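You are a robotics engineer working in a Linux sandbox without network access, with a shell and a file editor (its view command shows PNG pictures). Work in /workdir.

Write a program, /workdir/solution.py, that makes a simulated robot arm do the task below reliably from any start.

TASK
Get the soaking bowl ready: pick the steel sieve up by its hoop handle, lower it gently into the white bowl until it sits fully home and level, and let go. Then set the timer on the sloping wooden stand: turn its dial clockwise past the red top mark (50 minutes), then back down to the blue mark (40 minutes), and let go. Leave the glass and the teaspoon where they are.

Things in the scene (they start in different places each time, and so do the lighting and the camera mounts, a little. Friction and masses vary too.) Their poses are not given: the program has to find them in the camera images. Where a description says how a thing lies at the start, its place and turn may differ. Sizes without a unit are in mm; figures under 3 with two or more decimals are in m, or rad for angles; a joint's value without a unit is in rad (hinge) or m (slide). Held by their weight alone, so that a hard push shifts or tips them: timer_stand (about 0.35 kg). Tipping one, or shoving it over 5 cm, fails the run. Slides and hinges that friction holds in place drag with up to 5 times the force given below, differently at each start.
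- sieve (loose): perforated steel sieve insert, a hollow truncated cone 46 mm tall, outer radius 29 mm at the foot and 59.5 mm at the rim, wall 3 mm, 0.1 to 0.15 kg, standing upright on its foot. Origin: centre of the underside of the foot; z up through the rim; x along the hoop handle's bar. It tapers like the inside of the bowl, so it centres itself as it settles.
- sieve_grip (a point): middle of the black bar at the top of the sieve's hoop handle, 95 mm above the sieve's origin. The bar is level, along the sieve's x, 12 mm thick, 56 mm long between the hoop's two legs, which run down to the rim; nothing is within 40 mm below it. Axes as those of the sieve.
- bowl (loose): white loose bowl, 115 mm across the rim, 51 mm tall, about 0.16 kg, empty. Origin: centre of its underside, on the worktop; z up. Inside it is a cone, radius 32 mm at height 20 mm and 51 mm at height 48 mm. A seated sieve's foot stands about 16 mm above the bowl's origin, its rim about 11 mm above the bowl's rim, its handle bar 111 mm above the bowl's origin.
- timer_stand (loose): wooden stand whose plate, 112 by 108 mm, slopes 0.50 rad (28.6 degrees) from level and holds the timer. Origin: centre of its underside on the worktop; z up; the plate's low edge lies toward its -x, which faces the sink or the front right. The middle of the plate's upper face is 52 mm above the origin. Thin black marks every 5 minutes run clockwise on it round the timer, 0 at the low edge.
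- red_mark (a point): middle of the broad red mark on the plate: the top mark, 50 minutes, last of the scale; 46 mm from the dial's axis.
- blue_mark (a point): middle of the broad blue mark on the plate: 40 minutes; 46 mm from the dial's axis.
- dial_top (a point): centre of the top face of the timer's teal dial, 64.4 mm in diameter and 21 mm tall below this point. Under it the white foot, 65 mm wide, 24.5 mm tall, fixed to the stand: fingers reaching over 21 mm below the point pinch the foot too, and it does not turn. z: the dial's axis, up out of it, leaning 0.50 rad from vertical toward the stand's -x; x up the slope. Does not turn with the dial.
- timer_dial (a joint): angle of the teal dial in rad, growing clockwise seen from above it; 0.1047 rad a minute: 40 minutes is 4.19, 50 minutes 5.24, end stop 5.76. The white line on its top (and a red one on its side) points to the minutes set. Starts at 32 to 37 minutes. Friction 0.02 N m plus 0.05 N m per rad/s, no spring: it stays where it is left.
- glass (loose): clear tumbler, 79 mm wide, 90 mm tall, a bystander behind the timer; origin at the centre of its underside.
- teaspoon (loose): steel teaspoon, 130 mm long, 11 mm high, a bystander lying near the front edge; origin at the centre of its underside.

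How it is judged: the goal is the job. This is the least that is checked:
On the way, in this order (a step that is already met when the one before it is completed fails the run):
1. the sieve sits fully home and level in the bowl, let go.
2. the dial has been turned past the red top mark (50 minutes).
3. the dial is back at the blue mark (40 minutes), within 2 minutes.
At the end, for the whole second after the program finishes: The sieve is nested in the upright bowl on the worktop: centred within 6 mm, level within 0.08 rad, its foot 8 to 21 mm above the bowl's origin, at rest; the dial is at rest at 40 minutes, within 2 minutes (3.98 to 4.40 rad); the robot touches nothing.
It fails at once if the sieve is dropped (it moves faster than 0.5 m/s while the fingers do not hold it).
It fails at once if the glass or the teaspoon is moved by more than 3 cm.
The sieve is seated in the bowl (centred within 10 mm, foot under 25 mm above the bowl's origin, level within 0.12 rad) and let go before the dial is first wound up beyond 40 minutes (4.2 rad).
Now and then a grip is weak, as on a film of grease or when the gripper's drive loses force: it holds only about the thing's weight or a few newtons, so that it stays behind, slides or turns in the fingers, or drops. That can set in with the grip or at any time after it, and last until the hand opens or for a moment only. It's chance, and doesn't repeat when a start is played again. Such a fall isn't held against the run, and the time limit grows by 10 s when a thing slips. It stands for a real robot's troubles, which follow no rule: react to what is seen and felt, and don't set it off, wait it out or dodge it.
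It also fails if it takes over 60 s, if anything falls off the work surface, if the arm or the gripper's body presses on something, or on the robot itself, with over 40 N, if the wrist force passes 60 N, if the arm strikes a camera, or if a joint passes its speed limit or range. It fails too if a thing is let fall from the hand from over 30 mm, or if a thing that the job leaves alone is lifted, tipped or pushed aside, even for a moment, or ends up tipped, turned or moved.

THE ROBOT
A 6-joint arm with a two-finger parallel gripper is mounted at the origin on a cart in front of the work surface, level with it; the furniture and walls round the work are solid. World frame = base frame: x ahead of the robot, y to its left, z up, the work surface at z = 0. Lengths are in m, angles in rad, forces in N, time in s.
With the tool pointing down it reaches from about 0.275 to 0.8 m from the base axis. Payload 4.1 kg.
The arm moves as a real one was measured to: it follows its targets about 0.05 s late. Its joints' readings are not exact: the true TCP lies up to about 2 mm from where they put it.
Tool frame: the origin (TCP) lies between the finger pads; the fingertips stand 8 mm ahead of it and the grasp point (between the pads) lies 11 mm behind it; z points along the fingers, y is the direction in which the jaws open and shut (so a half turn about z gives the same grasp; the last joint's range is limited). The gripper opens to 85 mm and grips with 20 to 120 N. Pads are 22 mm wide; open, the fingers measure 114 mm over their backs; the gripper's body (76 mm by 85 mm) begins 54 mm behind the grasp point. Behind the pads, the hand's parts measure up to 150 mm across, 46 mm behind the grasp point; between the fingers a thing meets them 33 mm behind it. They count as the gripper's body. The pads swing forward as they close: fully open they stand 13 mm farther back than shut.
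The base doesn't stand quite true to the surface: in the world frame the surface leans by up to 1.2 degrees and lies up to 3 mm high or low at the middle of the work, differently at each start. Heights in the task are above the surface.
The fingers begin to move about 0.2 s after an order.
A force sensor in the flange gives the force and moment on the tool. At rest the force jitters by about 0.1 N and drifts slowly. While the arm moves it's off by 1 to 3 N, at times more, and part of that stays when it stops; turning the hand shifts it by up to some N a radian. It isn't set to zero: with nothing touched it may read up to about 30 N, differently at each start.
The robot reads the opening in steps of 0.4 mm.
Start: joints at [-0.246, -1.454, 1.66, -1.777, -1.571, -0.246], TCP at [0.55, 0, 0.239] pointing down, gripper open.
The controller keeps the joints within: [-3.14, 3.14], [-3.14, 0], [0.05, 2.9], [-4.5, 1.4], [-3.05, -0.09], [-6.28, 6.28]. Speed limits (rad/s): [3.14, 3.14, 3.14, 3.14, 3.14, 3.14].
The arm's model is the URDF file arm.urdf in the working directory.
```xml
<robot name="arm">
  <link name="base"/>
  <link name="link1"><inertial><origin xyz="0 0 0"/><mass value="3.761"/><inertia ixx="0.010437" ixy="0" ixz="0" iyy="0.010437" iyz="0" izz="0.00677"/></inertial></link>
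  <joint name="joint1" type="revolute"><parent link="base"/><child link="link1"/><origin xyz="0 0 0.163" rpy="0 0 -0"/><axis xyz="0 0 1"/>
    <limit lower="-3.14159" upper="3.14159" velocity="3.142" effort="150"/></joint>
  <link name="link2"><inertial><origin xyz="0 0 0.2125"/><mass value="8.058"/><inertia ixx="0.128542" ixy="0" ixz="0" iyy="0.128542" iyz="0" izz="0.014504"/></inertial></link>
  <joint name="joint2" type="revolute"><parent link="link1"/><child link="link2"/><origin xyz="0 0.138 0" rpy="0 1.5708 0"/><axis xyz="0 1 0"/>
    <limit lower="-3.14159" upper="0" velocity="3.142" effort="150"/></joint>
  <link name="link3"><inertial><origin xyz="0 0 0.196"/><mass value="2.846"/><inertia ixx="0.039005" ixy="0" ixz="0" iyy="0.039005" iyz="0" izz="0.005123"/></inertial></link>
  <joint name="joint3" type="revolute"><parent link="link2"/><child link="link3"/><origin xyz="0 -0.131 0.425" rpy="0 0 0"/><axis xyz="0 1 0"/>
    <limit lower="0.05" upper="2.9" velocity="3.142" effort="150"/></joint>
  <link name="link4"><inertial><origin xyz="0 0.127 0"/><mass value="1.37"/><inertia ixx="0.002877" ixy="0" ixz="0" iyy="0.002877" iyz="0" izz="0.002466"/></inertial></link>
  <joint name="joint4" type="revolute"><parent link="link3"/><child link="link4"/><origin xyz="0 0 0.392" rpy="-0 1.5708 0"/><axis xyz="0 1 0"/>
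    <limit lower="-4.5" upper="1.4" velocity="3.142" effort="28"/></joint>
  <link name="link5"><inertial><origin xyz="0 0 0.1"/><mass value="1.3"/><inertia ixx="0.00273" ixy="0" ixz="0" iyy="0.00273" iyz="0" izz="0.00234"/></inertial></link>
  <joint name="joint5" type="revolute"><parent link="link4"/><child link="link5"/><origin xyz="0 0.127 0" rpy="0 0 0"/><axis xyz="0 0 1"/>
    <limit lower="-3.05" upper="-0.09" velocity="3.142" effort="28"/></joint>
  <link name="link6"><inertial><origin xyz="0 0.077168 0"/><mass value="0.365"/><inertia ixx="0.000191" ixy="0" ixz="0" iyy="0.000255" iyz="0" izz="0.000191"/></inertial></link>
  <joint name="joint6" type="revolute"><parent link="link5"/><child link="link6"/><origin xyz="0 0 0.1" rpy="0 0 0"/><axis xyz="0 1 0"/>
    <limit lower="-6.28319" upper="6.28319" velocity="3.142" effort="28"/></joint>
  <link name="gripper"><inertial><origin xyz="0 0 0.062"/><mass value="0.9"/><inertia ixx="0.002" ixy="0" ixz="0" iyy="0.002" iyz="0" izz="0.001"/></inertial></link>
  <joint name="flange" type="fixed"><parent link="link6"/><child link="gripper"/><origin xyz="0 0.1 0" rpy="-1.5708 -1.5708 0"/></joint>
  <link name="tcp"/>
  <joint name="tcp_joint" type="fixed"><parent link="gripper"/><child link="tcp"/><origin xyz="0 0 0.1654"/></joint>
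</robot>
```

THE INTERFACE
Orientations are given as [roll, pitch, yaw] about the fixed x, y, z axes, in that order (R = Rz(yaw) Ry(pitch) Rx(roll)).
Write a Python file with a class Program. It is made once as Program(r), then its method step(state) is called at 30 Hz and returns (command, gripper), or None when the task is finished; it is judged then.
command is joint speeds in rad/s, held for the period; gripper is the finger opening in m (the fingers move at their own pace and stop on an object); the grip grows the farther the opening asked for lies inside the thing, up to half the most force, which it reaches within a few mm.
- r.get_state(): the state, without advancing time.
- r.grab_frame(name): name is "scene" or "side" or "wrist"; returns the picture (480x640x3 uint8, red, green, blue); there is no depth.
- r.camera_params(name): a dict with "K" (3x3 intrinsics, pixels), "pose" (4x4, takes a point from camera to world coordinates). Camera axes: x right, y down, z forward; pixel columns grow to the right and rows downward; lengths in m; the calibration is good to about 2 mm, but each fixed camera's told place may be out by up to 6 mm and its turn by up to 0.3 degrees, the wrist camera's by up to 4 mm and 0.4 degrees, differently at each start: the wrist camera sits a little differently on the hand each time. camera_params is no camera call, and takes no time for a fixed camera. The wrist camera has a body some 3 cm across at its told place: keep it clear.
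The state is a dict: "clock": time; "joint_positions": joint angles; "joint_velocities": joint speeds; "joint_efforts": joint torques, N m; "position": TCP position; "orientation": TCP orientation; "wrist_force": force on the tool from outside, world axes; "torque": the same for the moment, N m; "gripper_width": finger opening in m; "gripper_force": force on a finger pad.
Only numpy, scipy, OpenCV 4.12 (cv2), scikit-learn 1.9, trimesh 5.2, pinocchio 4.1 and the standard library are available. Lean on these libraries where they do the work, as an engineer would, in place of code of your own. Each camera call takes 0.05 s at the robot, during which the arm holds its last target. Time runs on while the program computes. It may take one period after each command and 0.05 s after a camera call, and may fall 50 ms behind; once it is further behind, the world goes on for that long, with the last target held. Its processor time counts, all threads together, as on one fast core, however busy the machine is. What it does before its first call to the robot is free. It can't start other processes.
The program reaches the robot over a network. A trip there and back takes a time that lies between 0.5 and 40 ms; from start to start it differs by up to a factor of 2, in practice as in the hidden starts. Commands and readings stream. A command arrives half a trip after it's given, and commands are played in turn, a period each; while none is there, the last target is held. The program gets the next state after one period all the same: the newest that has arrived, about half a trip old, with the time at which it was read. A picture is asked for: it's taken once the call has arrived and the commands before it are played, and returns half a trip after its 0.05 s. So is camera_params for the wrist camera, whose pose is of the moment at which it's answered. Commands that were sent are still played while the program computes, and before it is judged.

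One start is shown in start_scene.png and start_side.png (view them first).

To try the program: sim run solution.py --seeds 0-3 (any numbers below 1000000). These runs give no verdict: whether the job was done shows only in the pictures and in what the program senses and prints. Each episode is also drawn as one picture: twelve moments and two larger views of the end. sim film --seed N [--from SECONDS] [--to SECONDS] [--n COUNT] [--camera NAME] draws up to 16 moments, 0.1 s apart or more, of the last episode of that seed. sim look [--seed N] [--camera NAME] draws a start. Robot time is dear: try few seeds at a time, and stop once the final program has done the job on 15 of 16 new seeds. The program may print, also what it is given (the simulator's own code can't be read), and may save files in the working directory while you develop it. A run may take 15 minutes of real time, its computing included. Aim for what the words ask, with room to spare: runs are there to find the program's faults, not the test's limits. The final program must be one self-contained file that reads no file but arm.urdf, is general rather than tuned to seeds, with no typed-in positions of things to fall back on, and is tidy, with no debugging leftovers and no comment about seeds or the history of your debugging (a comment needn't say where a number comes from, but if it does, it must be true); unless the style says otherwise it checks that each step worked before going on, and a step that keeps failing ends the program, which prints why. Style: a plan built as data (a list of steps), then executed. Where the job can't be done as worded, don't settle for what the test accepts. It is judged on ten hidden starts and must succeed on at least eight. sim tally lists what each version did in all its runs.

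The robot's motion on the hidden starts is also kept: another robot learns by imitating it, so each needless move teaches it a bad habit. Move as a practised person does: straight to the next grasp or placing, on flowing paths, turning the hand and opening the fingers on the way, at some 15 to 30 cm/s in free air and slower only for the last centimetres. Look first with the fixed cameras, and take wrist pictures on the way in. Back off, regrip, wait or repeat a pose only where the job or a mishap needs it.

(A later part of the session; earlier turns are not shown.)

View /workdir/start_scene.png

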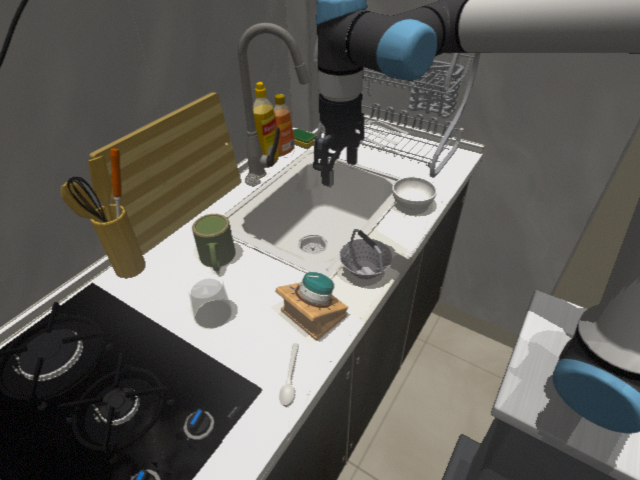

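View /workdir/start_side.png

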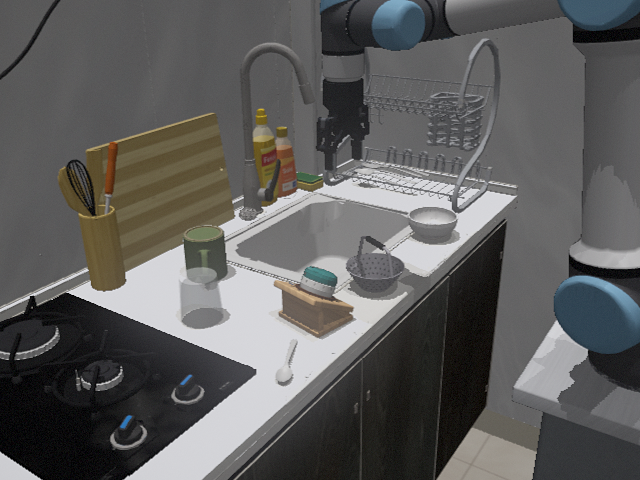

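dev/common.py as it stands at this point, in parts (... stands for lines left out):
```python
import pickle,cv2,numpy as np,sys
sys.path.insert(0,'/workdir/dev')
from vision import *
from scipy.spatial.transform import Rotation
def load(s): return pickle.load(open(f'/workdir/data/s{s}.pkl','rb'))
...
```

```bash
cd /workdir; cat > solution.py <<'E'
"""Nest the sieve in the bowl, then wind the timer past 50 minutes and set it back to 40.

Things are found by fitting the outlines of simple models to edges in the pictures: first in all three
cameras from the start pose, then in a wrist picture on the way in to each grasp or placing. The hand
follows overlapping strokes, so that its path flows. The job itself is the list PLAN at the end.
"""
from collections import deque
from copy import copy
from dataclasses import dataclass, field, replace
from functools import cached_property
from itertools import combinations
from typing import Callable

import cv2
import numpy as np
import pinocchio as pin
from scipy.interpolate import CubicHermiteSpline
from scipy.signal import find_peaks
from scipy.spatial.distance import cdist
from scipy.spatial.transform import Rotation

# ---------------------------------------------------------------- geometry

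X, Y, Z = np.eye(3)


def unit(v):
    return v / np.linalg.norm(v, axis=-1, keepdims=True)


def angle_between(a, b):
    return np.arccos(np.clip(unit(a) @ unit(b), -1, 1))


def turn(axis, angle):
    return pin.exp3(axis * angle)


def axes_from(x, z):
    """The rotation with this z whose x is nearest to the given one."""
    y = unit(np.cross(z, x))
    return np.c_[np.cross(y, unit(z)), y, unit(z)]


def frame(position=(0, 0, 0), rotation=np.eye(3)):
    pose = np.eye(4)
    pose[:3, :3], pose[:3, 3] = rotation, position
    return pose


def apply(pose, points):
    return points @ pose[:3, :3].T + pose[:3, 3]


def raised(pose, height):
    return frame(height * Z) @ pose


def backed_off(pose, distance):
    return pose @ frame(-distance * Z)


def ring(radius, height, count=48):
    a = np.linspace(0, 2 * np.pi, count, endpoint=False)
    return np.c_[radius * np.cos(a), radius * np.sin(a), np.full(count, height)]


def grid(*values):
    """Every combination of the values, one to a row."""
    return np.stack(np.meshgrid(*values, indexing="ij"), axis=-1).reshape(-1, len(values)).astype(float)


# ---------------------------------------------------------------- what the things look like


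@dataclass
class Part:
    """A convex piece of a thing, whose outline shows as an edge in one channel of a picture."""
    points: np.ndarray
    inside: int                 # +1: the channel is higher inside the outline, -1: lower, 0: either
    channel: str = "grey"
    samples: int = 48
    close_up: bool = False      # shows in wrist pictures only


@dataclass
class Thing:
    parts: list
    pose: np.ndarray
    spread: tuple               # how far off the pose may be, along and about the world's x, y and z
    support: list = field(default_factory=list)     # per part, the share of its outline that the last fit found

    @property
    def position(self):
        return self.pose[:3, 3]

    @property
    def quality(self):
        return np.mean(self.support)


STANDING = (0.01, 0.01, 0.003, 0.006, 0.006, 0.3)
NEARLY_KNOWN = (0.005, 0.005, 0.005, 0.05, 0.05, 0.05)
LOOSE = (0.01, 0.01, 0.01, 0.2, 0.2, 0.2)

# The sieve's frame is at the middle of its bar.
BAR_HEIGHT, BAR_LENGTH, BAR_THICKNESS = 0.095, 0.056, 0.012
BAR = Part(np.vstack([ring(BAR_THICKNESS / 2, end * BAR_LENGTH / 2, 16)[:, ::-1] for end in (-1, 1)]), -1)
SIEVE_CUP = Part(np.vstack([ring(0.059, 0.046 - BAR_HEIGHT), ring(0.029, -BAR_HEIGHT)]), 0)
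SIEVE_LIP = Part(ring(0.0564, 0.046 - BAR_HEIGHT), -1)
SIEVE_FLOOR = Part(ring(0.027, 0.003 - BAR_HEIGHT), +1, samples=24, close_up=True)
SIEVE = [BAR, SIEVE_CUP, SIEVE_LIP, SIEVE_FLOOR]

# The bowl's lip is a bright band between two circles.
BOWL_HEIGHT, SEAT_HEIGHT, LIP_RADII = 0.051, 0.016, (0.0541, 0.0566)
BOWL = [Part(ring(radius, BOWL_HEIGHT), inside, samples=64) for radius, inside in zip(LIP_RADII, (-1, +1))]

# The timer's frame is at the middle of the dial's top: z along its axis, x up the slope.
SLOPE, PLATE_HEIGHT, PLATE_DEPTH = 0.50, 0.052, 0.0455
DIAL_WIDTH, MARK_RADIUS = 0.0644, 0.046
MINUTE, RED_MINUTES, BLUE_MINUTES = 2 * np.pi / 60, 50, 40


def on_scale(minutes):
    """Rotation about the dial's axis that points x at a reading of the scale."""
    return turn(Z, np.pi - minutes * MINUTE)


def mark(minutes):
    outer, half_width = (0.0515, 0.0025) if minutes in (RED_MINUTES, BLUE_MINUTES) else (0.0475, 0.0008)
    patch = grid((0.0405, outer), (-half_width, half_width), (-PLATE_DEPTH,))
    return Part(patch @ on_scale(minutes).T, -1, samples=16, close_up=True)


DIAL = Part(np.vstack([ring(0.0247, 0), ring(0.0314, -0.0093), ring(0.0316, -0.0195)]), +1, "teal", 64)
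PLATE = Part(grid((-0.056, 0.056), (-0.054, 0.054), (-PLATE_DEPTH, -PLATE_DEPTH - 0.008)), +1, "wood")
MARKS = [mark(minutes) for minutes in (RED_MINUTES, BLUE_MINUTES, 0, 25, 30, 35, 45)]

# Straight edges of a fully open finger in the tool frame: their two ends, and the way to their brighter side.
FINGER_EDGES = [((0.0094, 0.0442, -0.007), (0.0094, 0.0495, -0.007), X),
                ((0.002, 0.0433, -0.005), (-0.008, 0.0433, -0.005), -Y),
                ((-0.0116, 0.0433, -0.008), (-0.0116, 0.0433, -0.030), -Y),
                ((0.0104, 0.0442, -0.012), (0.0104, 0.0442, -0.036), Y)]

# ---------------------------------------------------------------- fitting models to pictures

CHANNELS = {name: np.array(weights, np.float32) for name, weights in {
    "grey": (1 / 600, 1 / 600, 1 / 600), "teal": (-1, 0.5, 0.5), "wood": (1, 0, -1),
    "red": (1, -2, 1), "blue": (0, -1, 1)}.items()}
FAINTEST_EDGE = 0.015


class View:
    """One picture with its camera. `slack` is how many pixels a fit may shift it to mend its calibration."""

    def __init__(self, image, K, pose, slack=0.3, close_up=True):
        self.image, self.K, self.pose = image, np.array(K, float), np.array(pose, float)
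        self.slack, self.close_up = slack, close_up
        self.shift = np.zeros(2)
        self.hidden = None

    @cached_property
    def smooth(self):
        return cv2.GaussianBlur(self.image.astype(np.float32), (3, 3), 0.6)

    @cached_property
    def grey(self):
        return cv2.transform(self.smooth, CHANNELS["grey"][None])

    def shows(self, part):
        return self.close_up or not part.close_up

    def project(self, points):
        p = (points - self.pose[:3, 3]) @ self.pose[:3, :3] @ self.K.T
        return p[..., :2] / np.maximum(p[..., 2:], 1e-3) + self.shift

    def rays(self, pixels):
        pixels = np.atleast_2d(pixels) - self.shift
        return unit(np.c_[pixels, np.ones(len(pixels))] @ np.linalg.inv(self.K).T @ self.pose[:3, :3].T)

    def contains(self, pixels, margin=0):
        last = np.array(self.image.shape[1::-1]) - 1
        inside = np.all((pixels >= margin) & (pixels <= last - margin), axis=-1)
        if self.hidden is not None:
            index = np.clip(pixels, 0, last).astype(int)
            inside &= self.hidden[index[..., 1], index[..., 0]] == 0
        return inside

    def hide(self, thing):
        """Ignore the part of the picture that a thing covers."""
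        points = apply(thing.pose, np.vstack([part.points for part in thing.parts]))
        hull = cv2.convexHull(self.project(points).astype(np.int32))
        self.hidden = np.zeros(self.image.shape[:2], np.uint8)
        cv2.fillConvexPoly(self.hidden, hull, 1)
        cv2.polylines(self.hidden, [hull], True, 1, 9)

    def sample(self, channel, pixels):
        """A channel's values at pixel positions. Colours are relative to brightness, so that shadows matter little."""
        where = pixels.reshape(-1, pixels.shape[-2], 2).astype(np.float32)
        rgb = cv2.remap(self.smooth, where, None, cv2.INTER_LINEAR, borderMode=cv2.BORDER_REPLICATE)
        scale = 1 if channel == "grey" else rgb @ np.ones(3, np.float32) + 20
        return (rgb @ CHANNELS[channel] / scale).reshape(pixels.shape[:-1])

    def outline(self, part, pose):
        """Evenly spaced world points on a part's outline, and the outward normals in the picture."""
        points = apply(pose, part.points)
        pixels = self.project(points)
        hull = cv2.convexHull(pixels.astype(np.float32), returnPoints=False)[:, 0]
        ahead = np.roll(hull, -1)
        sides = pixels[ahead] - pixels[hull]
        lengths = np.linalg.norm(sides, axis=1) + 1e-9
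        ends = np.cumsum(lengths)
        count = int(np.clip(ends[-1] / 2, 4, part.samples))
        along = (np.arange(count) + 0.5) * ends[-1] / count
        i = np.searchsorted(ends, along)
        left = ((ends[i] - along) / lengths[i])[:, None]
        return points[hull[i]] * left + points[ahead[i]] * (1 - left), sides[i, ::-1] * [1, -1] / lengths[i, None]

    def edges(self, part, pixels, normals, reach):
        """Search along each normal for the part's edge: its distance in pixels, and whether there is one."""
        steps = np.arange(-reach - 1, reach + 1.01, 0.5)
        values = self.sample(part.channel, pixels[:, None] + normals[:, None] * steps[:, None])
        drop = values[:, :-2] - values[:, 2:]
        drop = drop * part.inside if part.inside else np.abs(drop)
        steps = steps[1:-1]
        peak = (drop[:, 1:-1] > drop[:, :-2]) & (drop[:, 1:-1] >= drop[:, 2:])
        merit = peak * np.sqrt(np.maximum(drop[:, 1:-1], 0)) * np.exp(-0.5 * (steps[1:-1] / reach) ** 2)
        best = merit.argmax(axis=1) + 1
        a, b, c = (drop[np.arange(len(pixels)), best + k] for k in (-1, 0, 1))
        found = (merit.max(axis=1) > 0) & (b > FAINTEST_EDGE)
        return steps[best] + 0.25 * (a - c) / np.minimum(a - 2 * b + c, -1e-9) * found, found

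    def rates(self, points, normals):
        """How fast each point's image moves along its normal as the point moves along x, y and z."""
        moved = self.project(points[:, None] + 1e-5 * np.eye(3)) - self.project(points)[:, None]
        return np.einsum("nij,nj->ni", moved, normals) / 1e-5


def lock_on(view, thing, distance):
    """The shift in the picture, up to `distance` at the thing, that lays its outlines best on edges."""
    span = distance * view.K[0, 0] / np.linalg.norm(thing.position - view.pose[:3, 3])
    outlines = [(part, *view.outline(part, thing.pose)) for part in thing.parts if view.shows(part)]
    total = sum(len(points) for _, points, _ in outlines)
    best, step = np.zeros(2), max(span / 10, 1)
    for offsets, gap in ((np.arange(-span, span + step, step), max(0.7 * step, 1)), (np.linspace(-step, step, 5), 1)):
        shifts = best + grid(offsets, offsets)
        score = -0.05 * np.sum(shifts ** 2, axis=1) / span ** 2
        for part, points, normals in outlines:
            pixels = view.project(points) + shifts[:, None]
            drop = view.sample(part.channel, pixels - gap * normals) - view.sample(part.channel, pixels + gap * normals)
            drop = drop * part.inside if part.inside else np.abs(drop)
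            score += np.sum(drop / (np.abs(drop) + 0.05) * view.contains(pixels), axis=1) / total
        best = shifts[score.argmax()]
    return best


def robust_solve(rows, misses, prior_weights, prior_misses, scale):
    """Least squares with a Gaussian prior, in which misses well beyond `scale` pixels count for little."""
    step = np.zeros(rows.shape[1])
    for width in (np.inf, 4 * scale, 2 * scale, scale, scale):
        weights = 0.5 / (1 + ((misses - rows @ step) / width) ** 2) ** 2
        step = np.linalg.solve(rows.T * weights @ rows + np.diag(prior_weights),
                               rows.T @ (weights * misses) + prior_weights * prior_misses)
    return step


def fit(things, views, distance=0.0, reaches=(3, 3, 2, 2)):
    """Move things that are up to `distance` off, and shift the views, until the outlines lie on edges."""
    locks = np.array([[lock_on(view, thing, distance) if distance else np.zeros(2) for view in views]
                      for thing in things])
    first_view = 6 * len(things)
    weights = np.r_[np.ravel([t.spread for t in things]), np.repeat([v.slack for v in views], 2)] ** -2.0
    moved = np.zeros(len(weights))
    for reach in reaches:
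        rows, misses = [], []
        for i, thing in enumerate(things):
            thing.support = []
            for part in thing.parts:
                hits = []
                for j, view in enumerate(views):
                    if not view.shows(part):
                        continue
                    points, normals = view.outline(part, thing.pose)
                    pixels = view.project(points) + locks[i, j]
                    miss, found = view.edges(part, pixels, normals, reach)
                    miss += normals @ locks[i, j]
                    seen = view.contains(pixels, reach + 1)
                    rates = view.rates(points, normals)
                    row = np.zeros((len(points), len(moved)))
                    row[:, 6 * i:6 * i + 6] = np.c_[rates, np.cross(points - thing.position, rates)]
                    row[:, first_view + 2 * j:first_view + 2 * j + 2] = normals
                    rows.append(row[found & seen])
                    misses.append(miss[found & seen])
                    hits.extend((found & (np.abs(miss) < (1.6 if view.close_up else 1)))[seen])
                thing.support.append(np.sum(hits) / max(len(hits), part.samples / 2))
        step = robust_solve(np.vstack(rows), np.concatenate(misses), weights, -moved, reach / 2)
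        moved += step
        locks[:] = 0
        for thing, d in zip(things, step[:first_view].reshape(-1, 6)):
            thing.pose = frame(thing.position + d[:3], pin.exp3(d[3:]) @ thing.pose[:3, :3])
        for view, d in zip(views, step[first_view:].reshape(-1, 2)):
            view.shift = view.shift + d


def true_mount(view):
    """The wrist camera's place on the hand, from a view of the open fingers that is posed in the tool frame."""
    span = np.linspace(-0.0075, 0.0075, 31)
    offsets = grid(span, span, span)
    steps = np.arange(-30, 30.01, 0.5)
    score = np.zeros(len(offsets))
    for start, end, brighter in FINGER_EDGES:
        for side in ([1, 1, 1], [1, -1, 1]):
            points = np.linspace(start, end, 13) * side
            pixels = view.project(points)
            normal = unit(pixels[-1] - pixels[0])[::-1] * [1, -1]
            normal *= np.sign((view.project(points[6] + 0.001 * brighter * side) - pixels[6]) @ normal)
            profile = np.median(view.sample("grey", pixels[:, None] + normal * steps[:, None]), axis=0)
            rise = cv2.GaussianBlur(np.gradient(np.sqrt(profile))[None], (0, 0), 1.5)[0]
            score += np.interp((view.project(points[6] - offsets) - pixels[6]) @ normal, steps, rise / rise.max())
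    weights = np.exp(8 * (score - score.max()))
    return frame(weights @ offsets / weights.sum()) @ view.pose


# ---------------------------------------------------------------- finding the things

REACH = (0.275, 0.8)


def within_reach(points):
    distance = np.linalg.norm(points[..., :2], axis=-1)
    return (distance > REACH[0]) & (distance < REACH[1]) & (points[..., 0] > 0)


def blobs(masks, smallest, largest):
    """Centres of the patches of a fitting size in any of the masks, each once."""
    found = np.zeros((0, 2))
    for mask in masks:
        mask = cv2.morphologyEx(mask.astype(np.uint8), cv2.MORPH_OPEN, np.ones((3, 3)))
        _, _, stats, centres = cv2.connectedComponentsWithStats(mask)
        area = stats[:, cv2.CC_STAT_AREA]
        centres = centres[(area >= smallest) & (area <= largest)]
        found = np.vstack([found, centres[np.all(cdist(centres, found) > 2, axis=1)]])
    return found


def teal_blobs(view):
    hsv = cv2.cvtColor(view.image, cv2.COLOR_RGB2HSV)
    masks = [cv2.inRange(hsv, (65, saturation, 25), (97, 255, 255)) for saturation in (25, 50)]
    return blobs([cv2.morphologyEx(mask, cv2.MORPH_CLOSE, np.ones((3, 3))) for mask in masks], 120, 2500)


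def dark_blobs(view):
    """Patches of about the bar's size that are much darker than what lies round them."""
    kernel, smallest, largest = (41, 200, 5000) if view.close_up else (13, 15, 400)
    around = cv2.morphologyEx(view.grey, cv2.MORPH_CLOSE, np.ones((kernel, kernel)))
    return blobs([view.grey < share * around - 0.04 for share in (0.5, 0.65, 0.8)], smallest, largest)


def triangulate(views, pixels, heights, gap=0.025):
    """Pair the blobs of two views: (point, its two pixels) wherever their rays meet within reach."""
    a, b = (view.pose[:3, 3] for view in views)
    u, w = views[0].rays(pixels[0])[:, None], views[1].rays(pixels[1])[None]
    normal = np.cross(u, w)
    normal /= np.sum(normal ** 2, axis=-1, keepdims=True) + 1e-12
    p = a + u * np.sum(np.cross(b - a, w) * normal, axis=-1, keepdims=True)
    q = b + w * np.sum(np.cross(b - a, u) * normal, axis=-1, keepdims=True)
    meet = (np.linalg.norm(p - q, axis=-1) < gap) & within_reach(p)
    meet &= (p[..., 2] > heights[0]) & (p[..., 2] < heights[1])
    return [((p[i, j] + q[i, j]) / 2, (pixels[0][i], pixels[1][j])) for i, j in np.argwhere(meet)]


def aimed(views, pixels, point):
    """Copies of the views, shifted so that they see a point at the given pixels."""
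    views = [copy(view) for view in views]
    for view, pixel in zip(views, pixels):
        view.shift = view.shift + pixel - view.project(point)
    return views


def sightings(fixed, find_blobs, height):
    """Points at a given height where both fixed views show a blob, each with the views aimed at it."""
    for _, pixels in triangulate(fixed, [find_blobs(view) for view in fixed], (height - 0.06, height + 0.06)):
        across = [np.eye(3) - view.rays(pixel).T @ view.rays(pixel) for view, pixel in zip(fixed, pixels)]
        target = np.concatenate([m @ (view.pose[:3, 3] - height * Z) for m, view in zip(across, fixed)])
        point = np.r_[np.linalg.lstsq(np.vstack(across)[:, :2], target, rcond=None)[0], height]
        yield point, aimed(fixed, pixels, point)


def find_timer(fixed):
    """The teal dial gives the timer's place, and the wooden plate round it the way it slopes."""
    depth = 0.008   # of the middle of what shows of the dial, below its top
    plate = grid(np.linspace(-0.052, 0.052, 9), np.linspace(-0.05, 0.05, 9), (-PLATE_DEPTH,))
    best, timer = 0.3, None
    for centre, views in sightings(fixed, teal_blobs, PLATE_HEIGHT + (PLATE_DEPTH - depth) * np.cos(SLOPE)):
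        poses = [frame(centre, turn(Z, yaw) @ turn(Y, -SLOPE)) @ frame(depth * Z)
                 for yaw in np.arange(0, 2 * np.pi, 0.08)]
        points = np.array([apply(pose, plate) for pose in poses])
        wood = np.mean([view.sample("wood", view.project(points)) > 0.1 for view in views], axis=(0, 2))
        if wood.max() > best:
            best, timer = wood.max(), Thing([DIAL, PLATE], poses[wood.argmax()], STANDING)
    return timer


def with_marks(timer, view):
    """The timer with its scale, turned until the red and blue marks lie where a wrist picture shows them."""
    poses = [frame(timer.position, turn(Z, angle) @ timer.pose[:3, :3]) for angle in np.linspace(-0.6, 0.6, 49)]
    patch = grid(MARK_RADIUS + np.linspace(-0.005, 0.005, 5), np.linspace(-0.004, 0.004, 5), (-PLATE_DEPTH,))
    score = 0
    for minutes, channel, least in ((RED_MINUTES, "red", 0.15), (BLUE_MINUTES, "blue", 0.05)):
        pixels = view.project(np.array([apply(pose, patch @ on_scale(minutes).T) for pose in poses]))
        score = score + np.mean(np.maximum(view.sample(channel, pixels) - least, 0) * view.contains(pixels), axis=1)
    return replace(timer, parts=timer.parts + MARKS, pose=poses[score.argmax()] if score.max() > 0.01 else timer.pose)


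def read_dial(timer, view):
    """The minutes to which the white line on the dial points, or None if it cannot be made out."""
    span = np.arange(-0.022, 0.0221, 0.0005)
    face = grid(span, span, (0,)).reshape(len(span), len(span), 3)
    teal = view.sample("teal", view.project(apply(timer.pose, face)))
    white = (teal < 0.4 * np.median(teal)) & (np.linalg.norm(face, axis=-1) < 0.022)
    _, labels = cv2.connectedComponents(white.astype(np.uint8))
    line = face[white & (labels == np.bincount(labels[white], minlength=1).argmax())]
    if len(line) < 100:
        return None
    _, extent, axes = np.linalg.svd(line - line.mean(axis=0), full_matrices=False)
    if extent[0] < 3 * extent[1]:
        return None
    x, y, _ = axes[0] * np.sign(axes[0] @ line.mean(axis=0))
    return (np.pi - np.arctan2(y, x)) / MINUTE


def bar_guess(views, centre, pitches):
    """How like the bar the views look round a point, and the bar's pose there with the sieve hanging below."""
    rotations = Rotation.from_euler("ZY", grid(np.arange(-np.pi / 2, np.pi / 2, 0.1), pitches))
    axes = rotations.apply(X)
    points = centre + axes[:, None] * np.linspace(-0.45, 0.45, 11)[:, None] * BAR_LENGTH
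    score = 0
    for view in views:
        aside = BAR_THICKNESS * unit(np.cross(axes, centre - view.pose[:3, 3]))[:, None]
        on, left, right = (view.sample("grey", view.project(points + side * aside)) for side in (0, -1, 1))
        beside = np.minimum(left, right)
        score = score + np.mean((beside - on) / (beside + on + 0.05), axis=1) / len(views)
    return score.max(), frame(centre, rotations[int(score.argmax())].as_matrix())


def edge_score(view, curves):
    """How well closed curves (curve, point, xyz) follow edges in a picture, up to 1."""
    pixels = view.project(curves)
    tangents = unit(np.roll(pixels, -1, axis=1) - np.roll(pixels, 1, axis=1)) * (3 if view.close_up else 1.5)
    across, along = (np.abs(view.sample("grey", pixels + d) - view.sample("grey", pixels - d))
                     for d in (tangents[..., ::-1] * [1, -1], tangents))
    return np.mean((across - along) / (across + along + 0.03) * view.contains(pixels), axis=1)


def best_sieve(sieves):
    """The best of some fits, which are only made until one is beyond doubt."""
    plausible = []
    for sieve in sieves:
        bar, cup = sieve.support[:2]
        if min(bar, cup) > 0.75:
            return sieve
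        if bar > 0.55 and cup > 0.5:
            plausible.append(sieve)
    return max(plausible, key=lambda sieve: sieve.quality, default=None)


def standing_sieves(fixed):
    """Fits of the sieve to the likeliest black bars at the height that the bar has when the sieve stands."""
    guesses = [(*bar_guess(views, centre, (0,)), views) for centre, views in sightings(fixed, dark_blobs, BAR_HEIGHT)]
    for _, pose, views in sorted(guesses, key=lambda guess: -guess[0])[:5]:
        sieve = Thing(SIEVE, pose, STANDING)
        fit([sieve], views, reaches=(3, 2, 2))
        yield sieve


def bars_near(views, place):
    """Poses of the likeliest black bars near a place, at any height and slope."""
    pixels, guesses = [dark_blobs(view) for view in views], []
    for i, j in combinations(range(len(views)), 2):
        pair = views[i], views[j]
        # The fixed cameras look from much the same side: on their own they cannot tell the bar's slope.
        pitches = np.arange(-1.2, 1.21, 0.15) if any(view.close_up for view in pair) else (0,)
        for centre, seen in triangulate(pair, (pixels[i], pixels[j]), (0, 0.17), 0.01):
            if np.linalg.norm(centre[:2] - place[:2]) < 0.22:
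                third = [view for view in views if view not in pair and view.contains(view.project(centre))]
                guesses.append(bar_guess(aimed(pair, seen, centre) + third, centre, pitches))
    poses = []
    for _, pose in sorted(guesses, key=lambda guess: -guess[0])[:20]:
        if not any(np.linalg.norm((pose - p)[:3, 3]) < 0.006 and abs(pose[:3, 0] @ p[:3, 0]) > 0.98 for p in poses):
            poses.append(pose)
    return poses


def fallen_sieves(views, place):
    """Fits of the sieve, however it lies near a place: first its bar, then the way its rim hangs from the bar."""
    for pose in bars_near(views, place):
        bar = Thing([BAR], pose, LOOSE)
        fit([bar], views, 0.008, (4, 3, 2, 2))
        if bar.quality < 0.5:
            continue
        poses = [bar.pose @ frame(rotation=turn(X, roll)) for roll in np.arange(-2.2, 2.2, 0.03)]
        rims = np.array([apply(pose, SIEVE_LIP.points) for pose in poses])
        score = sum(edge_score(view, rims) for view in views)
        for i in sorted(find_peaks(score, distance=6)[0], key=lambda i: -score[i])[:3]:
            sieve = Thing(SIEVE, poses[i], LOOSE)
            fit([sieve], views, reaches=(6, 4, 3, 2, 2))
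            yield sieve


def find_bowl(views, sieve):
    """Search a plan of the worktop for a circle of the bowl's size at the height of its rim, away from the sieve."""
    cell, size = 0.003, (300, 400)
    to_world = np.array([[cell, 0, 0], [0, cell, -cell * size[1] / 2], [0, 0, BOWL_HEIGHT]])
    u, w = np.meshgrid(*[np.arange(-22.0, 23)] * 2)
    band = np.exp(-0.5 * (np.hypot(u, w) - np.mean(LIP_RADII) / cell) ** 2)
    kernels = [(band * wave(2 * np.arctan2(w, u)) / band.sum()).astype(np.float32) for wave in (np.cos, np.sin)]
    score = np.zeros(size[::-1], np.float32)
    for view in views:
        warp = view.K @ view.pose[:3, :3].T @ (to_world - np.outer(view.pose[:3, 3], Z))
        warp[:2] += np.outer(view.shift, warp[2])
        plan = cv2.warpPerspective(view.grey, warp, size, flags=cv2.INTER_LINEAR | cv2.WARP_INVERSE_MAP,
                                   borderValue=np.nan)
        gx, gy = (np.nan_to_num(cv2.Sobel(plan, -1, *order, scale=1 / 8)) for order in ((1, 0), (0, 1)))
        power = gx ** 2 + gy ** 2 + 0.008 ** 2
        score += cv2.filter2D((gx ** 2 - gy ** 2) / power, -1, kernels[0])
        score += cv2.filter2D(2 * gx * gy / power, -1, kernels[1])
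    places = grid(np.arange(size[0]), np.arange(size[1]), (1,)) @ to_world.T * [1, 1, 0]
    possible = within_reach(places) & (np.linalg.norm((places - sieve.position)[:, :2], axis=1) > 0.09)
    return Thing(BOWL, frame(places[np.argmax(score.T.ravel() * possible)]), STANDING)


# ---------------------------------------------------------------- the robot

RATE = 30.0
JOINT_SPEED = 2.6
OPEN = 0.085
PICTURE_TIME = 0.05


class Arm:
    """Kinematics of the TCP."""

    def __init__(self):
        self.model = pin.buildModelFromUrdf("arm.urdf")
        self.data = self.model.createData()
        self.tcp = self.model.getFrameId("tcp")

    def pose(self, q):
        pin.framesForwardKinematics(self.model, self.data, q)
        return self.data.oMf[self.tcp].homogeneous

    def solve(self, target, q):
        for _ in range(3):
            pose = self.pose(q)
            error = np.r_[(target - pose)[:3, 3], pin.log3(target[:3, :3] @ pose[:3, :3].T)]
            J = pin.computeFrameJacobian(self.model, self.data, q, self.tcp, pin.LOCAL_WORLD_ALIGNED)
            q = q + np.linalg.solve(J.T @ J + 1e-6 * np.eye(6), J.T @ error)
        return np.clip(q, self.model.lowerPositionLimit + 0.05, self.model.upperPositionLimit - 0.05)


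@dataclass
class Stroke:
    shift: np.ndarray
    spin: np.ndarray
    duration: float
    elapsed: float = 0.0

    @property
    def left(self):
        return self.duration - self.elapsed

    @property
    def share(self):
        return (1 - np.cos(np.pi * min(self.elapsed / self.duration, 1))) / 2


class Path:
    """The TCP's target as a sum of smooth strokes: strokes that overlap in time round off their corners."""

    def __init__(self, pose):
        self.base, self.strokes, self.pace = pose, [], 1.0

    def after(self, shares):
        pose = self.base
        for stroke, share in zip(self.strokes, shares):
            pose = frame(pose[:3, 3] + share * stroke.shift, pin.exp3(share * stroke.spin) @ pose[:3, :3])
        return pose

    @property
    def now(self):
        return self.after([stroke.share for stroke in self.strokes])

    @property
    def end(self):
        return self.after([1] * len(self.strokes))

    @property
    def left(self):
        return max((stroke.left for stroke in self.strokes), default=0.0)

    def to(self, goal, speed, spin_speed=1.3, at_least=0.3):
        """Add a stroke that makes the path end at `goal`, at no more than these mean speeds."""
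        end = self.end
        shift, spin = (goal - end)[:3, 3], pin.log3(goal[:3, :3] @ end[:3, :3].T)
        duration = max(np.linalg.norm(shift) / speed, np.linalg.norm(spin) / spin_speed, at_least)
        self.strokes.append(Stroke(shift, spin, duration))

    def advance(self):
        for stroke in self.strokes:
            stroke.elapsed += self.pace / RATE
        while self.strokes and self.strokes[0].left <= 0:
            self.base = self.after([1])
            del self.strokes[0]

    def halt(self):
        self.base, self.strokes, self.pace = self.now, [], 1.0


class Robot:
    """Follows the path, and gives pictures and forces in a usable form."""

    def __init__(self, link):
        self.link, self.arm = link, Arm()
        self.readings = deque(maxlen=20)    # forces in the tool's axes, as the sensor's offset turns with the hand
        self.sense(link.get_state())
        self.tare()
        self.q = np.array(self.state["joint_positions"])
        self.path, self.opening = Path(self.pose), OPEN
        self.K = self.mount = None

    def sense(self, state):
        self.state = state
        self.pose = self.arm.pose(np.array(state["joint_positions"]))
        self.readings.append(self.pose[:3, :3].T @ state["wrist_force"])

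    def command(self):
        self.path.advance()
        speeds = (self.arm.solve(self.path.now, self.q) - self.q) * RATE
        speeds /= max(1, np.abs(speeds).max() / JOINT_SPEED)
        self.q = self.q + speeds / RATE
        return speeds, self.opening

    def tare(self):
        self.offset = np.mean(list(self.readings)[-4:], axis=0)

    @property
    def force(self):
        """The force on the hand since the last tare, in world axes."""
        return self.pose[:3, :3] @ (self.readings[-1] - self.offset)

    @property
    def jolt(self):
        """How much the force has changed of late, which the sensor's slow drift hardly affects."""
        readings = np.array(self.readings)
        return np.linalg.norm(np.median(readings[-3:], axis=0) - np.median(readings[:3], axis=0))

    @property
    def width(self):
        return self.state["gripper_width"]

    def fixed_views(self, like=()):
        """Pictures from the fixed cameras, with the calibration that was found for earlier ones, if given."""
        views = []
        for name in ("scene", "side"):
            params = self.link.camera_params(name)
            views.append(View(self.link.grab_frame(name), params["K"], params["pose"], slack=2.5, close_up=False))
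        for view, known in zip(views, like):
            view.shift, view.slack = known.shift, 0.3
        return views

    def wrist_view(self):
        """A wrist picture, posed by the joint readings round it. For the first the hand must be open and at rest."""
        before, image, after = self.state, self.link.grab_frame("wrist"), self.link.get_state()
        if self.mount is None:
            params = self.link.camera_params("wrist")
            self.K = params["K"]
            self.mount = true_mount(View(image, self.K, np.linalg.inv(self.pose) @ params["pose"]))
        joints = CubicHermiteSpline(*([before[key], after[key]]
                                      for key in ("clock", "joint_positions", "joint_velocities")))
        return View(image, self.K, self.arm.pose(joints(after["clock"] - PICTURE_TIME)) @ self.mount)

    def hand_in(self, view):
        """The hand's pose when a wrist picture was taken."""
        return view.pose @ np.linalg.inv(self.mount)


# ---------------------------------------------------------------- the job

CRUISE, LIFT, APPROACH, CREEP = 0.19, 0.125, 0.09, 0.008     # mean speeds
WIND_SPEED = 1.0
OVERLAP = 0.22              # seconds by which a stroke begins before the last one has ended
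CORNER = 0.12               # seconds into such an overlap at which the hand is slow enough for a picture
HOVER = 0.065               # how far from a grasp the straight way in begins
BAR_OPENING, FINGER_DELAY = 0.045, 0.2
BAR_DEPTH, DIAL_DEPTH = 0.011, 0.0135       # of the TCP beyond the middle of the bar and the top of the dial
CARRY_HEIGHT = BOWL_HEIGHT - SEAT_HEIGHT + 0.025    # above the seat: clears the rim even if the bar slides in the pads
CREEP_MARGIN = 0.007        # the seat is felt for from this far above where it should be to this far below
SEAT_FORCE, BUMP_FORCE = 4.0, 25.0
SIEVE_SEEN = 0.52           # quality from which a fit of the sieve in a wrist picture is believed
MOST_TILT = 1.3             # of a fallen sieve that the hand can still right
TIMER_ROOM = 0.17           # nearer to the dial than this, the hoop could be in the way of the turning hand
USUAL_MINUTES = 35
TOP_MINUTES = 52.3          # about midway between the red mark and the end stop
DIAL_PLAY = 0.3             # minutes of a turn that go into twisting the stand


class Mishap(Exception):
    """A step did not work."""


class Job:
    """The steps. One that takes time is a generator that yields once a period; one that fails raises Mishap."""

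    def __init__(self, robot):
        self.robot, self.path = robot, robot.path
        self.fixed = self.sieve = self.bowl = self.timer = None
        self.up = Z                 # the worktop's normal
        self.grasp = None           # while the sieve is held: the hand's pose in its frame
        self.disturbed = False      # since a mishap: the sieve may lie tilted, and the bowl may have moved
        self.seated = False
        self.minutes = USUAL_MINUTES

    # -- moves

    def tick(self):
        yield
        if self.robot.jolt > BUMP_FORCE:
            self.path.halt()
            self.robot.readings.clear()
            raise Mishap("the hand bumped into something")
        if self.grasp is not None and self.robot.width < BAR_THICKNESS / 2:
            self.grasp = None
            raise Mishap("the sieve slipped out of the fingers")

    def follow(self, lead=0.0):
        """Go on until `lead` seconds before the end of the path."""
        while self.path.left > lead:
            yield from self.tick()

    def round_corner(self, goal, speed):
        """Blend into a stroke to the goal, and go on to where a picture can be taken."""
        yield from self.follow(OVERLAP)
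        self.path.to(goal, speed)
        yield from self.follow(self.path.left - CORNER)

    def swing_in(self, hover, goal):
        self.path.to(hover, CRUISE, at_least=0.55)
        yield from self.round_corner(goal, APPROACH)

    def correct(self, goal):
        """Bend the rest of the way in so that it ends at a better goal, and gets in line before it arrives."""
        self.path.to(goal, CRUISE, at_least=max(self.path.left - 0.2, 0.2))

    def brake(self):
        while self.path.left > 0 and self.path.pace > 0.2:
            self.path.pace -= 0.17
            yield
        self.path.halt()

    def close_on(self, name, thickness):
        """Close the fingers just as the hand arrives."""
        robot, widths = self.robot, deque(maxlen=3)
        yield from self.follow(FINGER_DELAY + 0.03)
        robot.opening = 0.0
        for _ in range(int(2 * RATE)):
            yield from self.tick()
            widths.append(robot.width)
            if robot.width < thickness + 0.005 and len(widths) == 3 and np.ptp(widths) < 0.0005:
                break
        if abs(robot.width - thickness) > 0.005:
            raise Mishap(f"the fingers closed to {robot.width * 1000:.0f} mm instead of on the {name}")

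    def let_go(self, opening):
        robot, self.grasp = self.robot, None
        free = min(robot.width + 0.008, opening - 0.002)
        robot.opening = opening
        for _ in range(int(2 * RATE)):
            if robot.width > free:
                return
            yield
        raise Mishap("the fingers do not open")

    # -- looking round

    def survey(self):
        self.fixed = self.robot.fixed_views()
        views = self.fixed + [self.robot.wrist_view()]
        self.sieve, timer = best_sieve(standing_sieves(self.fixed)), find_timer(self.fixed)
        if self.sieve is None or timer is None:
            raise Mishap("cannot find the " + ("timer" if timer is None else "sieve"))
        fit([self.sieve, timer], views, 0.025)
        self.timer, self.bowl = with_marks(timer, views[-1]), find_bowl(views, self.sieve)
        fit([self.sieve, self.timer, self.bowl], views, 0.018)
        if self.bowl.quality < 0.35:
            raise Mishap("cannot find the bowl")
        self.up = self.sieve.pose[:3, 2]

    def update_bowl(self, views, sieve, distance):
        """Fit the bowl anew where the sieve does not hide it, and believe that if enough of its lip is seen."""
        for view in views:
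            view.hide(sieve)
        bowl = replace(self.bowl, spread=(distance / 2, distance / 2, 0.0005, 0.001, 0.001, 0.001))
        fit([bowl], views, distance)
        if bowl.quality > 0.45:
            self.bowl = bowl

    # -- the sieve

    def bar_grasp(self, camera_side):
        """Down on to the bar. A tilted sieve is taken at half its tilt, and so set down at the other half."""
        along, down = self.sieve.pose[:3, 0], -(self.sieve.pose[:3, 2] + self.up)
        rotation = axes_from(along * np.copysign(1, along @ camera_side), down)
        return frame(self.sieve.position, rotation) @ frame(BAR_DEPTH * Z)

    def grasp_sieve(self):
        if self.grasp is not None:
            return
        robot, sieve = self.robot, self.sieve
        robot.opening = BAR_OPENING
        goal = self.bar_grasp(X + 0.3 * self.path.end[:3, 0])
        yield from self.swing_in(backed_off(goal, HOVER), goal)
        sieve.spread = NEARLY_KNOWN if self.disturbed else (0.005, 0.005, 0.004, 0.01, 0.01, 0.1)
        fit([sieve], [robot.wrist_view()], 0.008)
        if sieve.quality < SIEVE_SEEN and min(sieve.support[:2]) < 0.6:
            raise Mishap("the sieve is not where it was seen")
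        if not self.disturbed:
            self.up = unit(self.up + sieve.pose[:3, 2])
        self.correct(self.bar_grasp(goal[:3, 0]))
        yield from self.close_on("handle", BAR_THICKNESS)
        self.grasp = np.linalg.inv(sieve.pose) @ self.path.end

    def seat_pose(self):
        """The sieve's pose when it is home, turned no more than it has to be."""
        position = apply(self.bowl.pose, BOWL_HEIGHT * Z) + (SEAT_HEIGHT + BAR_HEIGHT - BOWL_HEIGHT) * self.up
        along = pin.Quaternion.FromTwoVectors(self.sieve.pose[:3, 2], self.up).matrix() @ self.sieve.pose[:3, 0]
        to_timer = self.timer.position - position
        if np.linalg.norm(to_timer) < TIMER_ROOM:
            crosswise = np.cross(Z, to_timer)
            along = crosswise * np.copysign(1, crosswise @ along)
        return frame(position, axes_from(along, self.up))

    def above_seat(self, height):
        return raised(self.seat_pose() @ self.grasp, height)

    def held_sieve(self, view):
        """Where the sieve hangs in a wrist picture. The bar may have slid toward the fingertips."""
        hand, fits = self.robot.hand_in(view), []
        for slide in (0, 0.006, 0.012, 0.017):
            fits.append(Thing(SIEVE, hand @ frame(slide * Z) @ np.linalg.inv(self.grasp), NEARLY_KNOWN))
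            fit(fits[-1:], [view], 0.008)
            if fits[-1].quality > 0.65:
                break
        held = max(fits, key=lambda sieve: sieve.quality)
        if held.quality > SIEVE_SEEN:
            self.grasp = np.linalg.inv(held.pose) @ hand
        return replace(held, pose=hand @ np.linalg.inv(self.grasp))

    def lift_sieve(self):
        robot, path = self.robot, self.path
        beside_bowl = np.linalg.norm((path.end - self.bowl.pose)[:2, 3]) < 0.135
        path.to(raised(path.end, (self.above_seat(CARRY_HEIGHT) - path.end)[2, 3]), LIFT)
        yield from self.follow(0.1 if beside_bowl else 0.6 * path.left)
        if self.disturbed and beside_bowl:
            view = robot.wrist_view()
            self.update_bowl([view] + robot.fixed_views(self.fixed), self.held_sieve(view), 0.04)

    def carry_sieve(self):
        yield from self.swing_in(self.above_seat(CARRY_HEIGHT), self.above_seat(CREEP_MARGIN))
        view = self.robot.wrist_view()
        self.update_bowl([view], self.held_sieve(view), 0.005)
        self.correct(self.above_seat(CREEP_MARGIN))

    def seat_sieve(self):
        """Finish the descent and creep on until the bowl bears the sieve."""
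        robot, path = self.robot, self.path
        robot.tare()
        crept, steady = 0.0, False
        # The sensor reads less true until the arm has slowed down, so until then only a stronger push counts.
        while crept < 2 * CREEP_MARGIN and robot.force[2] < (SEAT_FORCE if steady else 2 * SEAT_FORCE):
            if path.left < 0.12:
                path.base = raised(path.base, -CREEP / RATE)
                crept += CREEP / RATE
            if crept > 0.002 and not steady:
                robot.tare()
                steady = True
            yield from self.tick()
        path.halt()
        if (robot.pose - self.above_seat(0))[2, 3] > 0.015:
            raise Mishap("the sieve met something on its way into the bowl")

    @property
    def tilt(self):
        return angle_between(self.sieve.pose[:3, 2], self.up)

    def sits_home(self):
        """Level and at the height of the seat. The bowl, which the sieve hides, may have slid a little under it."""
        offset = self.sieve.position - self.seat_pose()[:3, 3]
        return self.tilt < 0.05 and abs(offset[2]) < CREEP_MARGIN and np.linalg.norm(offset[:2]) < 0.04

    def leave_sieve(self):
        """Rise and set off for the timer, looking back at the sieve on the way."""
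        self.path.to(backed_off(self.path.end, HOVER), LIFT)
        yield from self.round_corner(backed_off(self.dial_grasp(self.minutes), HOVER), CRUISE)
        self.sieve = Thing(SIEVE, self.seat_pose(), NEARLY_KNOWN)
        fit([self.sieve], [self.robot.wrist_view()], 0.008)
        self.seated = self.sieve.quality > SIEVE_SEEN and self.sits_home()
        if not self.seated:
            raise Mishap("the sieve does not sit home and level in the bowl")

    def find_sieve_again(self):
        """Unless the sieve is still held: open the hand, bring its camera over the place and see how it lies now."""
        robot, path = self.robot, self.path
        self.disturbed = True
        if self.grasp is not None:
            return
        if robot.width < BAR_THICKNESS / 2:
            robot.opening = BAR_OPENING
        else:
            yield from self.let_go(BAR_OPENING)
        place, rotation = path.end[:3, 3], axes_from(path.end[:3, 0], -Z)
        if place[2] < 0.14:
            path.to(backed_off(path.end, 0.05), LIFT)
            yield from self.follow(OVERLAP)
        path.to(frame(np.r_[place[:2], 0.19] - 0.03 * rotation[:, 0], rotation), LIFT, at_least=0.6)
        yield from self.follow()
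        views = robot.fixed_views(self.fixed) + [robot.wrist_view()]
        sieve = best_sieve(fallen_sieves(views, place))
        if sieve is None:
            raise Mishap("cannot see where the sieve has got to")
        self.sieve = sieve
        if self.tilt > MOST_TILT:
            raise Mishap("the sieve lies on its handle")
        self.seated = self.sits_home()
        if np.linalg.norm((sieve.position - self.bowl.position)[:2]) > 0.08:
            self.update_bowl(views, sieve, 0.04)

    # -- the dial

    def dial_grasp(self, minutes):
        """Along the dial's axis, with the wrist camera over a reading of the scale."""
        return self.timer.pose @ frame(-DIAL_DEPTH * Z, on_scale(minutes) @ turn(X, np.pi))

    def look_at_dial(self):
        view = self.robot.wrist_view()
        dial = Thing([DIAL], self.timer.pose, (0.008, 0.008, 0.003, 0.001, 0.001, 0.001))
        fit([dial], [view], 0.012, (3, 2))
        timer = replace(with_marks(dial, view), spread=(0.005, 0.005, 0.005, 0.008, 0.008, 0.1))
        fit([timer], [view], reaches=(5, 3, 2, 2))
        minutes = read_dial(timer, view)
        outline, red, blue = timer.support[:3]
        if outline < 0.4 or max(red, blue) < 0.6 or minutes is None:
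            raise Mishap("cannot read the dial")
        self.timer, self.minutes = timer, minutes

    def grasp_dial(self):
        minutes, self.robot.opening = self.minutes, OPEN
        yield from self.swing_in(backed_off(self.dial_grasp(minutes), HOVER), self.dial_grasp(minutes))
        self.look_at_dial()
        self.correct(self.dial_grasp(minutes))
        yield from self.close_on("dial", DIAL_WIDTH)

    def turn_dial(self, target, tolerance):
        """Turn to a reading. A dial that lags a little is turned on; one that lags a lot needs a new grip."""
        for _ in range(3):
            wanted = target - self.minutes
            angle = (wanted + np.copysign(DIAL_PLAY, wanted)) * MINUTE
            self.path.to(self.path.end @ frame(rotation=turn(Z, angle)), CRUISE, WIND_SPEED)
            yield from self.follow()
            self.look_at_dial()
            if abs(target - self.minutes) < tolerance:
                return
            if abs(target - self.minutes) > abs(wanted) / 3:
                break
        raise Mishap(f"the dial slips in the fingers: it shows {self.minutes:.1f} minutes, not {target}")

    def leave_dial(self, target, tolerance):
        self.path.to(backed_off(self.path.end, 0.05), LIFT)
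        yield from self.follow()
        self.look_at_dial()
        if abs(target - self.minutes) > tolerance:
            raise Mishap(f"the dial was left at {self.minutes:.1f} minutes, not {target}")


# ---------------------------------------------------------------- the plan


@dataclass
class Stage:
    """Steps, each the name of a method of Job and its arguments. A mishap leads to the recovery and another try."""
    name: str
    steps: list
    recovery: list = field(default_factory=list)
    done: Callable = lambda job: False      # whether the recovery found the stage's work done already
    tries: int = 4
    report: str = "done"


PLAN = [
    Stage("find the things",
          steps=[("survey",)],
          tries=2),
    Stage("seat the sieve",
          steps=[("grasp_sieve",), ("lift_sieve",), ("carry_sieve",), ("seat_sieve",),
                 ("let_go", BAR_OPENING), ("leave_sieve",)],
          recovery=[("brake",), ("find_sieve_again",)],
          done=lambda job: job.seated,
          tries=5,
          report="home, and level within {job.tilt:.3f} rad"),
    Stage("wind past the red mark",
          steps=[("grasp_dial",), ("turn_dial", TOP_MINUTES, 1.2)],
          recovery=[("brake",), ("let_go", OPEN)],
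          report="{job.minutes:.1f} minutes"),
    Stage("set to the blue mark",
          steps=[("turn_dial", BLUE_MINUTES, 0.8), ("let_go", OPEN), ("leave_dial", BLUE_MINUTES, 1.2)],
          recovery=[("brake",), ("let_go", OPEN), ("grasp_dial",)],
          report="{job.minutes:.1f} minutes"),
]


class Program:
    def __init__(self, r):
        cv2.setNumThreads(1)
        self.robot = Robot(r)
        self.job = Job(self.robot)
        self.run = self.execute(PLAN)

    def perform(self, steps):
        for name, *arguments in steps:
            yield from getattr(self.job, name)(*arguments) or ()

    def execute(self, plan):
        for stage in plan:
            for attempt in range(stage.tries):
                try:
                    if attempt:
                        yield from self.perform(stage.recovery)
                    if not stage.done(self.job):
                        yield from self.perform(stage.steps)
                    print(f"{stage.name}: {stage.report.format(job=self.job)}")
                    break
                except Mishap as mishap:
                    print(f"{stage.name}, try {attempt + 1}: {mishap}")
                    yield
            else:
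                print(f"Giving up: could not {stage.name} in {stage.tries} tries.")
                yield from self.job.brake()
                return

    def step(self, state):
        self.robot.sense(state)
        try:
            next(self.run)
        except StopIteration:
            return None
        return self.robot.command()
E
awk 'length>120{print FILENAME": "FNR}' solution.py
cd dev; python - <<'E'
s=open('harness.py').read()
s=s.replace("_wv=Robot.wrist_view","""_fit=fit
def fit(th,V,*a,**k):
    p=[t.pose.copy() for t in th]; _fit(th,V,*a,**k)
    if len(V)==1 and len(th[0].parts)>1 or len(th)==3 or th[0].parts is BOWL: note('fit',*th,(p[0],th[0].pose))
_wv=Robot.wrist_view""")
open('harness.py','w').write(s)
E
sed -i 's#dev/vision.py dev/motion.py dev/task.py#solution.py#' run.sh; sed -i "s#^from vision import \*#sys.path.insert(0,'/workdir')\nfrom solution import *#" common.py
cat > v5.py <<'E'
from common import *
import solution as S, os
os.chdir('/workdir'); np.set_printoptions(precision=2,suppress=True,linewidth=200)
for s in range(48):
    d=load(s)
    class R:
        t=0
        def get_state(x): x.t+=.05; return dict(d['state'],clock=x.t)
        def grab_frame(x,n): return d[n][0]
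        def camera_params(x,n): return d[n][1]
    j=S.Program(R()).job; j.survey(); V=j.robot.fixed_views(j.fixed)+[j.robot.wrist_view()]
    f=best_sieve(fallen_sieves(V,j.sieve.position))
    print(s,j.sieve.position*1e3,'%.2f'%j.sieve.quality,j.bowl.position*1e3,'%.2f'%j.bowl.quality,np.array(j.timer.support[:3]),'%.3f'%np.linalg.norm(j.timer.position-j.seat_pose()[:3,3]),f and '%.1f'%(np.linalg.norm(f.position-j.sieve.position)*1e3))
E
python v5.py
```

```text
0 [ 501.35 -238.47   94.34] 0.79 [496.86 -68.42   1.54] 0.60 [0.75 0.56 1.  ] 0.240 2.0
1 [496.26 -14.8   97.56] 0.81 [ 494.55 -277.32    0.76] 0.63 [0.71 0.46 1.  ] 0.480 1.1
2 [ 496.39 -254.32   92.12] 0.81 [490.67 -67.58  -1.6 ] 0.71 [0.62 0.5  1.  ] 0.252 3.5
3 [486.42 -72.63  90.59] 0.68 [ 488.56 -276.05   -6.74] 0.64 [0.74 0.45 1.  ] 0.434 0.2
4 [ 498.03 -282.3    99.18] 0.81 [501.71 -49.61   4.06] 0.64 [0.82 0.55 1.  ] 0.252 1.3
5 [499.4  -27.86  94.86] 0.86 [ 487.78 -280.73   -5.48] 0.61 [0.64 0.47 1.  ] 0.480 0.7
6 [ 502.38 -263.27   96.5 ] 0.80 [494.82 -63.68   3.44] 0.69 [0.72 0.52 1.  ] 0.216 3.9
7 [495.66 -20.34  96.14] 0.72 [ 491.97 -242.34   -3.49] 0.66 [0.71 0.54 1.  ] 0.393 0.1
8 [ 500.61 -281.9    95.35] 0.76 [491.57 -12.84   0.28] 0.66 [0.81 0.43 1.  ] 0.235 0.6
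9 [502.89 -67.28  98.49] 0.81 [ 501.24 -237.36    4.  ] 0.72 [0.71 0.51 1.  ] 0.408 0.9
10 [ 496.19 -302.5    93.51] 0.84 [502.02 -73.82   1.46] 0.66 [0.65 0.37 1.  ] 0.308 1.2
11 [ 487.08 -239.92   92.15] 0.75 [487.64 -51.82  -3.66] 0.70 [0.79 0.4  1.  ] 0.318 0.8
12 [489.09 -14.49  95.27] 0.86 [ 491.25 -292.27    0.86] 0.58 [0.66 0.28 1.  ] 0.542 0.0
13 [501.67 -23.47  97.04] 0.72 [ 489.35 -236.75    1.01] 0.70 [0.6  0.34 1.  ] 0.464 0.3
14 [499.26 -60.63  94.99] 0.81 [ 498.02 -266.42    0.25] 0.64 [0.91 0.57 1.  ] 0.445 0.1
15 [ 495.3  -300.18   88.86] 0.80 [495.74 -25.19  -2.05] 0.70 [0.78 0.45 1.  ] 0.228 0.6
16 [495.22 -55.85  98.97] 0.79 [ 495.72 -312.34    2.88] 0.58 [0.7  0.41 1.  ] 0.526 0.6
17 [ 489.69 -283.2    91.53] 0.84 [499.19 -79.68  -1.07] 0.65 [0.72 0.36 1.  ] 0.281 0.3
18 [491.45 -33.65  95.27] 0.77 [ 500.56 -266.71   -2.6 ] 0.68 [0.84 0.53 1.  ] 0.383 0.3
19 [493.76 -17.4   94.18] 0.81 [ 492.44 -253.2    -4.04] 0.69 [0.82 0.41 1.  ] 0.450 0.1
20 [488.24 -53.06  95.04] 0.71 [ 492.12 -307.34    0.56] 0.66 [0.84 0.42 1.  ] 0.487 0.1
21 [ 499.61 -233.66  101.69] 0.85 [500.11 -42.96   4.48] 0.74 [0.76 0.35 0.94] 0.268 1.5
22 [493.94 -74.66  96.57] 0.78 [ 496.91 -232.11    1.88] 0.65 [0.73 0.5  1.  ] 0.417 0.9
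23 [ 496.88 -244.66   99.82] 0.81 [496.25 -39.02   2.77] 0.71 [0.84 0.34 1.  ] 0.284 25.8
24 [491.29 -60.03  93.48] 0.88 [ 497.7  -265.39   -5.71] 0.62 [0.82 0.53 1.  ] 0.443 0.3
25 [ 489.55 -296.34   97.66] 0.80 [490.84 -90.18   1.98] 0.76 [0.55 0.35 1.  ] 0.350 None
26 [ 500.65 -264.71   97.75] 0.85 [494.55 -71.29  -0.23] 0.70 [0.72 0.39 1.  ] 0.280 0.7
27 [498.06 -67.91  96.6 ] 0.86 [ 503.11 -249.57   -1.44] 0.67 [0.72 0.4  1.  ] 0.478 0.0
28 [ 488.27 -287.9    93.98] 0.80 [499.96 -20.55  -0.18] 0.73 [0.69 0.49 1.  ] 0.267 0.3
29 [ 491.02 -309.19  100.47] 0.78 [487.09 -49.65   1.26] 0.63 [0.58 0.26 1.  ] 0.303 0.4
30 [ 501.09 -240.42   95.57] 0.85 [491.35 -55.69  -1.93] 0.79 [0.76 0.34 1.  ] 0.212 0.5
31 [499.49 -87.34  95.08] 0.86 [ 496.68 -309.77   -2.33] 0.61 [0.84 0.56 0.94] 0.536 0.1
32 [488.4  -44.15  96.22] 0.78 [ 497.11 -232.12    0.65] 0.65 [0.86 0.57 1.  ] 0.414 0.1
33 [494.7  -44.52  96.89] 0.81 [ 496.71 -280.89    2.05] 0.67 [0.78 0.38 1.  ] 0.499 1.1
34 [ 496.64 -249.21   93.76] 0.78 [487.02 -22.41  -1.27] 0.72 [0.66 0.39 1.  ] 0.255 0.4
35 [492.5  -54.08  96.06] 0.84 [ 490.7  -310.87   -3.34] 0.58 [0.61 0.28 1.  ] 0.538 0.2
36 [ 499.8  -271.22   97.67] 0.80 [490.63 -58.99   2.41] 0.71 [0.64 0.53 1.  ] 0.229 1.4
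37 [498.75 -37.2   94.96] 0.84 [ 492.17 -276.27    1.71] 0.63 [0.88 0.58 1.  ] 0.460 0.2
38 [ 501.05 -308.01   98.45] 0.81 [493.68 -70.88   0.08] 0.67 [0.82 0.54 1.  ] 0.250 0.4
39 [493.47 -49.9   94.41] 0.87 [ 495.23 -249.65   -6.08] 0.63 [0.73 0.44 1.  ] 0.421 2.2
40 [499.06 -33.71 100.45] 0.85 [ 499.38 -235.99    4.91] 0.69 [0.63 0.35 1.  ] 0.426 0.5
41 [ 497.57 -285.89   99.5 ] 0.72 [500.7  -29.22   1.69] 0.55 [0.77 0.33 1.  ] 0.272 1.4
42 [ 490.97 -234.71   95.62] 0.86 [500.38 -56.36   2.42] 0.74 [0.7 0.6 1. ] 0.278 0.1
43 [ 495.93 -295.56   96.56] 0.74 [497.12 -87.88   0.71] 0.65 [0.82 0.39 1.  ] 0.286 0.2
44 [ 488.57 -242.41   97.74] 0.83 [487.42 -69.63   0.07] 0.76 [0.58 0.34 1.  ] 0.315 0.3
45 [ 495.53 -251.83   97.71] 0.80 [495.95 -49.58   2.12] 0.72 [0.71 0.37 1.  ] 0.268 2.4
46 [ 504.48 -303.29   97.81] 0.79 [502.82 -83.69   0.39] 0.69 [0.8  0.57 1.  ] 0.287 0.3
47 [ 502.42 -287.95   95.53] 0.79 [497.9  -31.72  -0.71] 0.63 [0.64 0.35 0.94] 0.263 0.8
```

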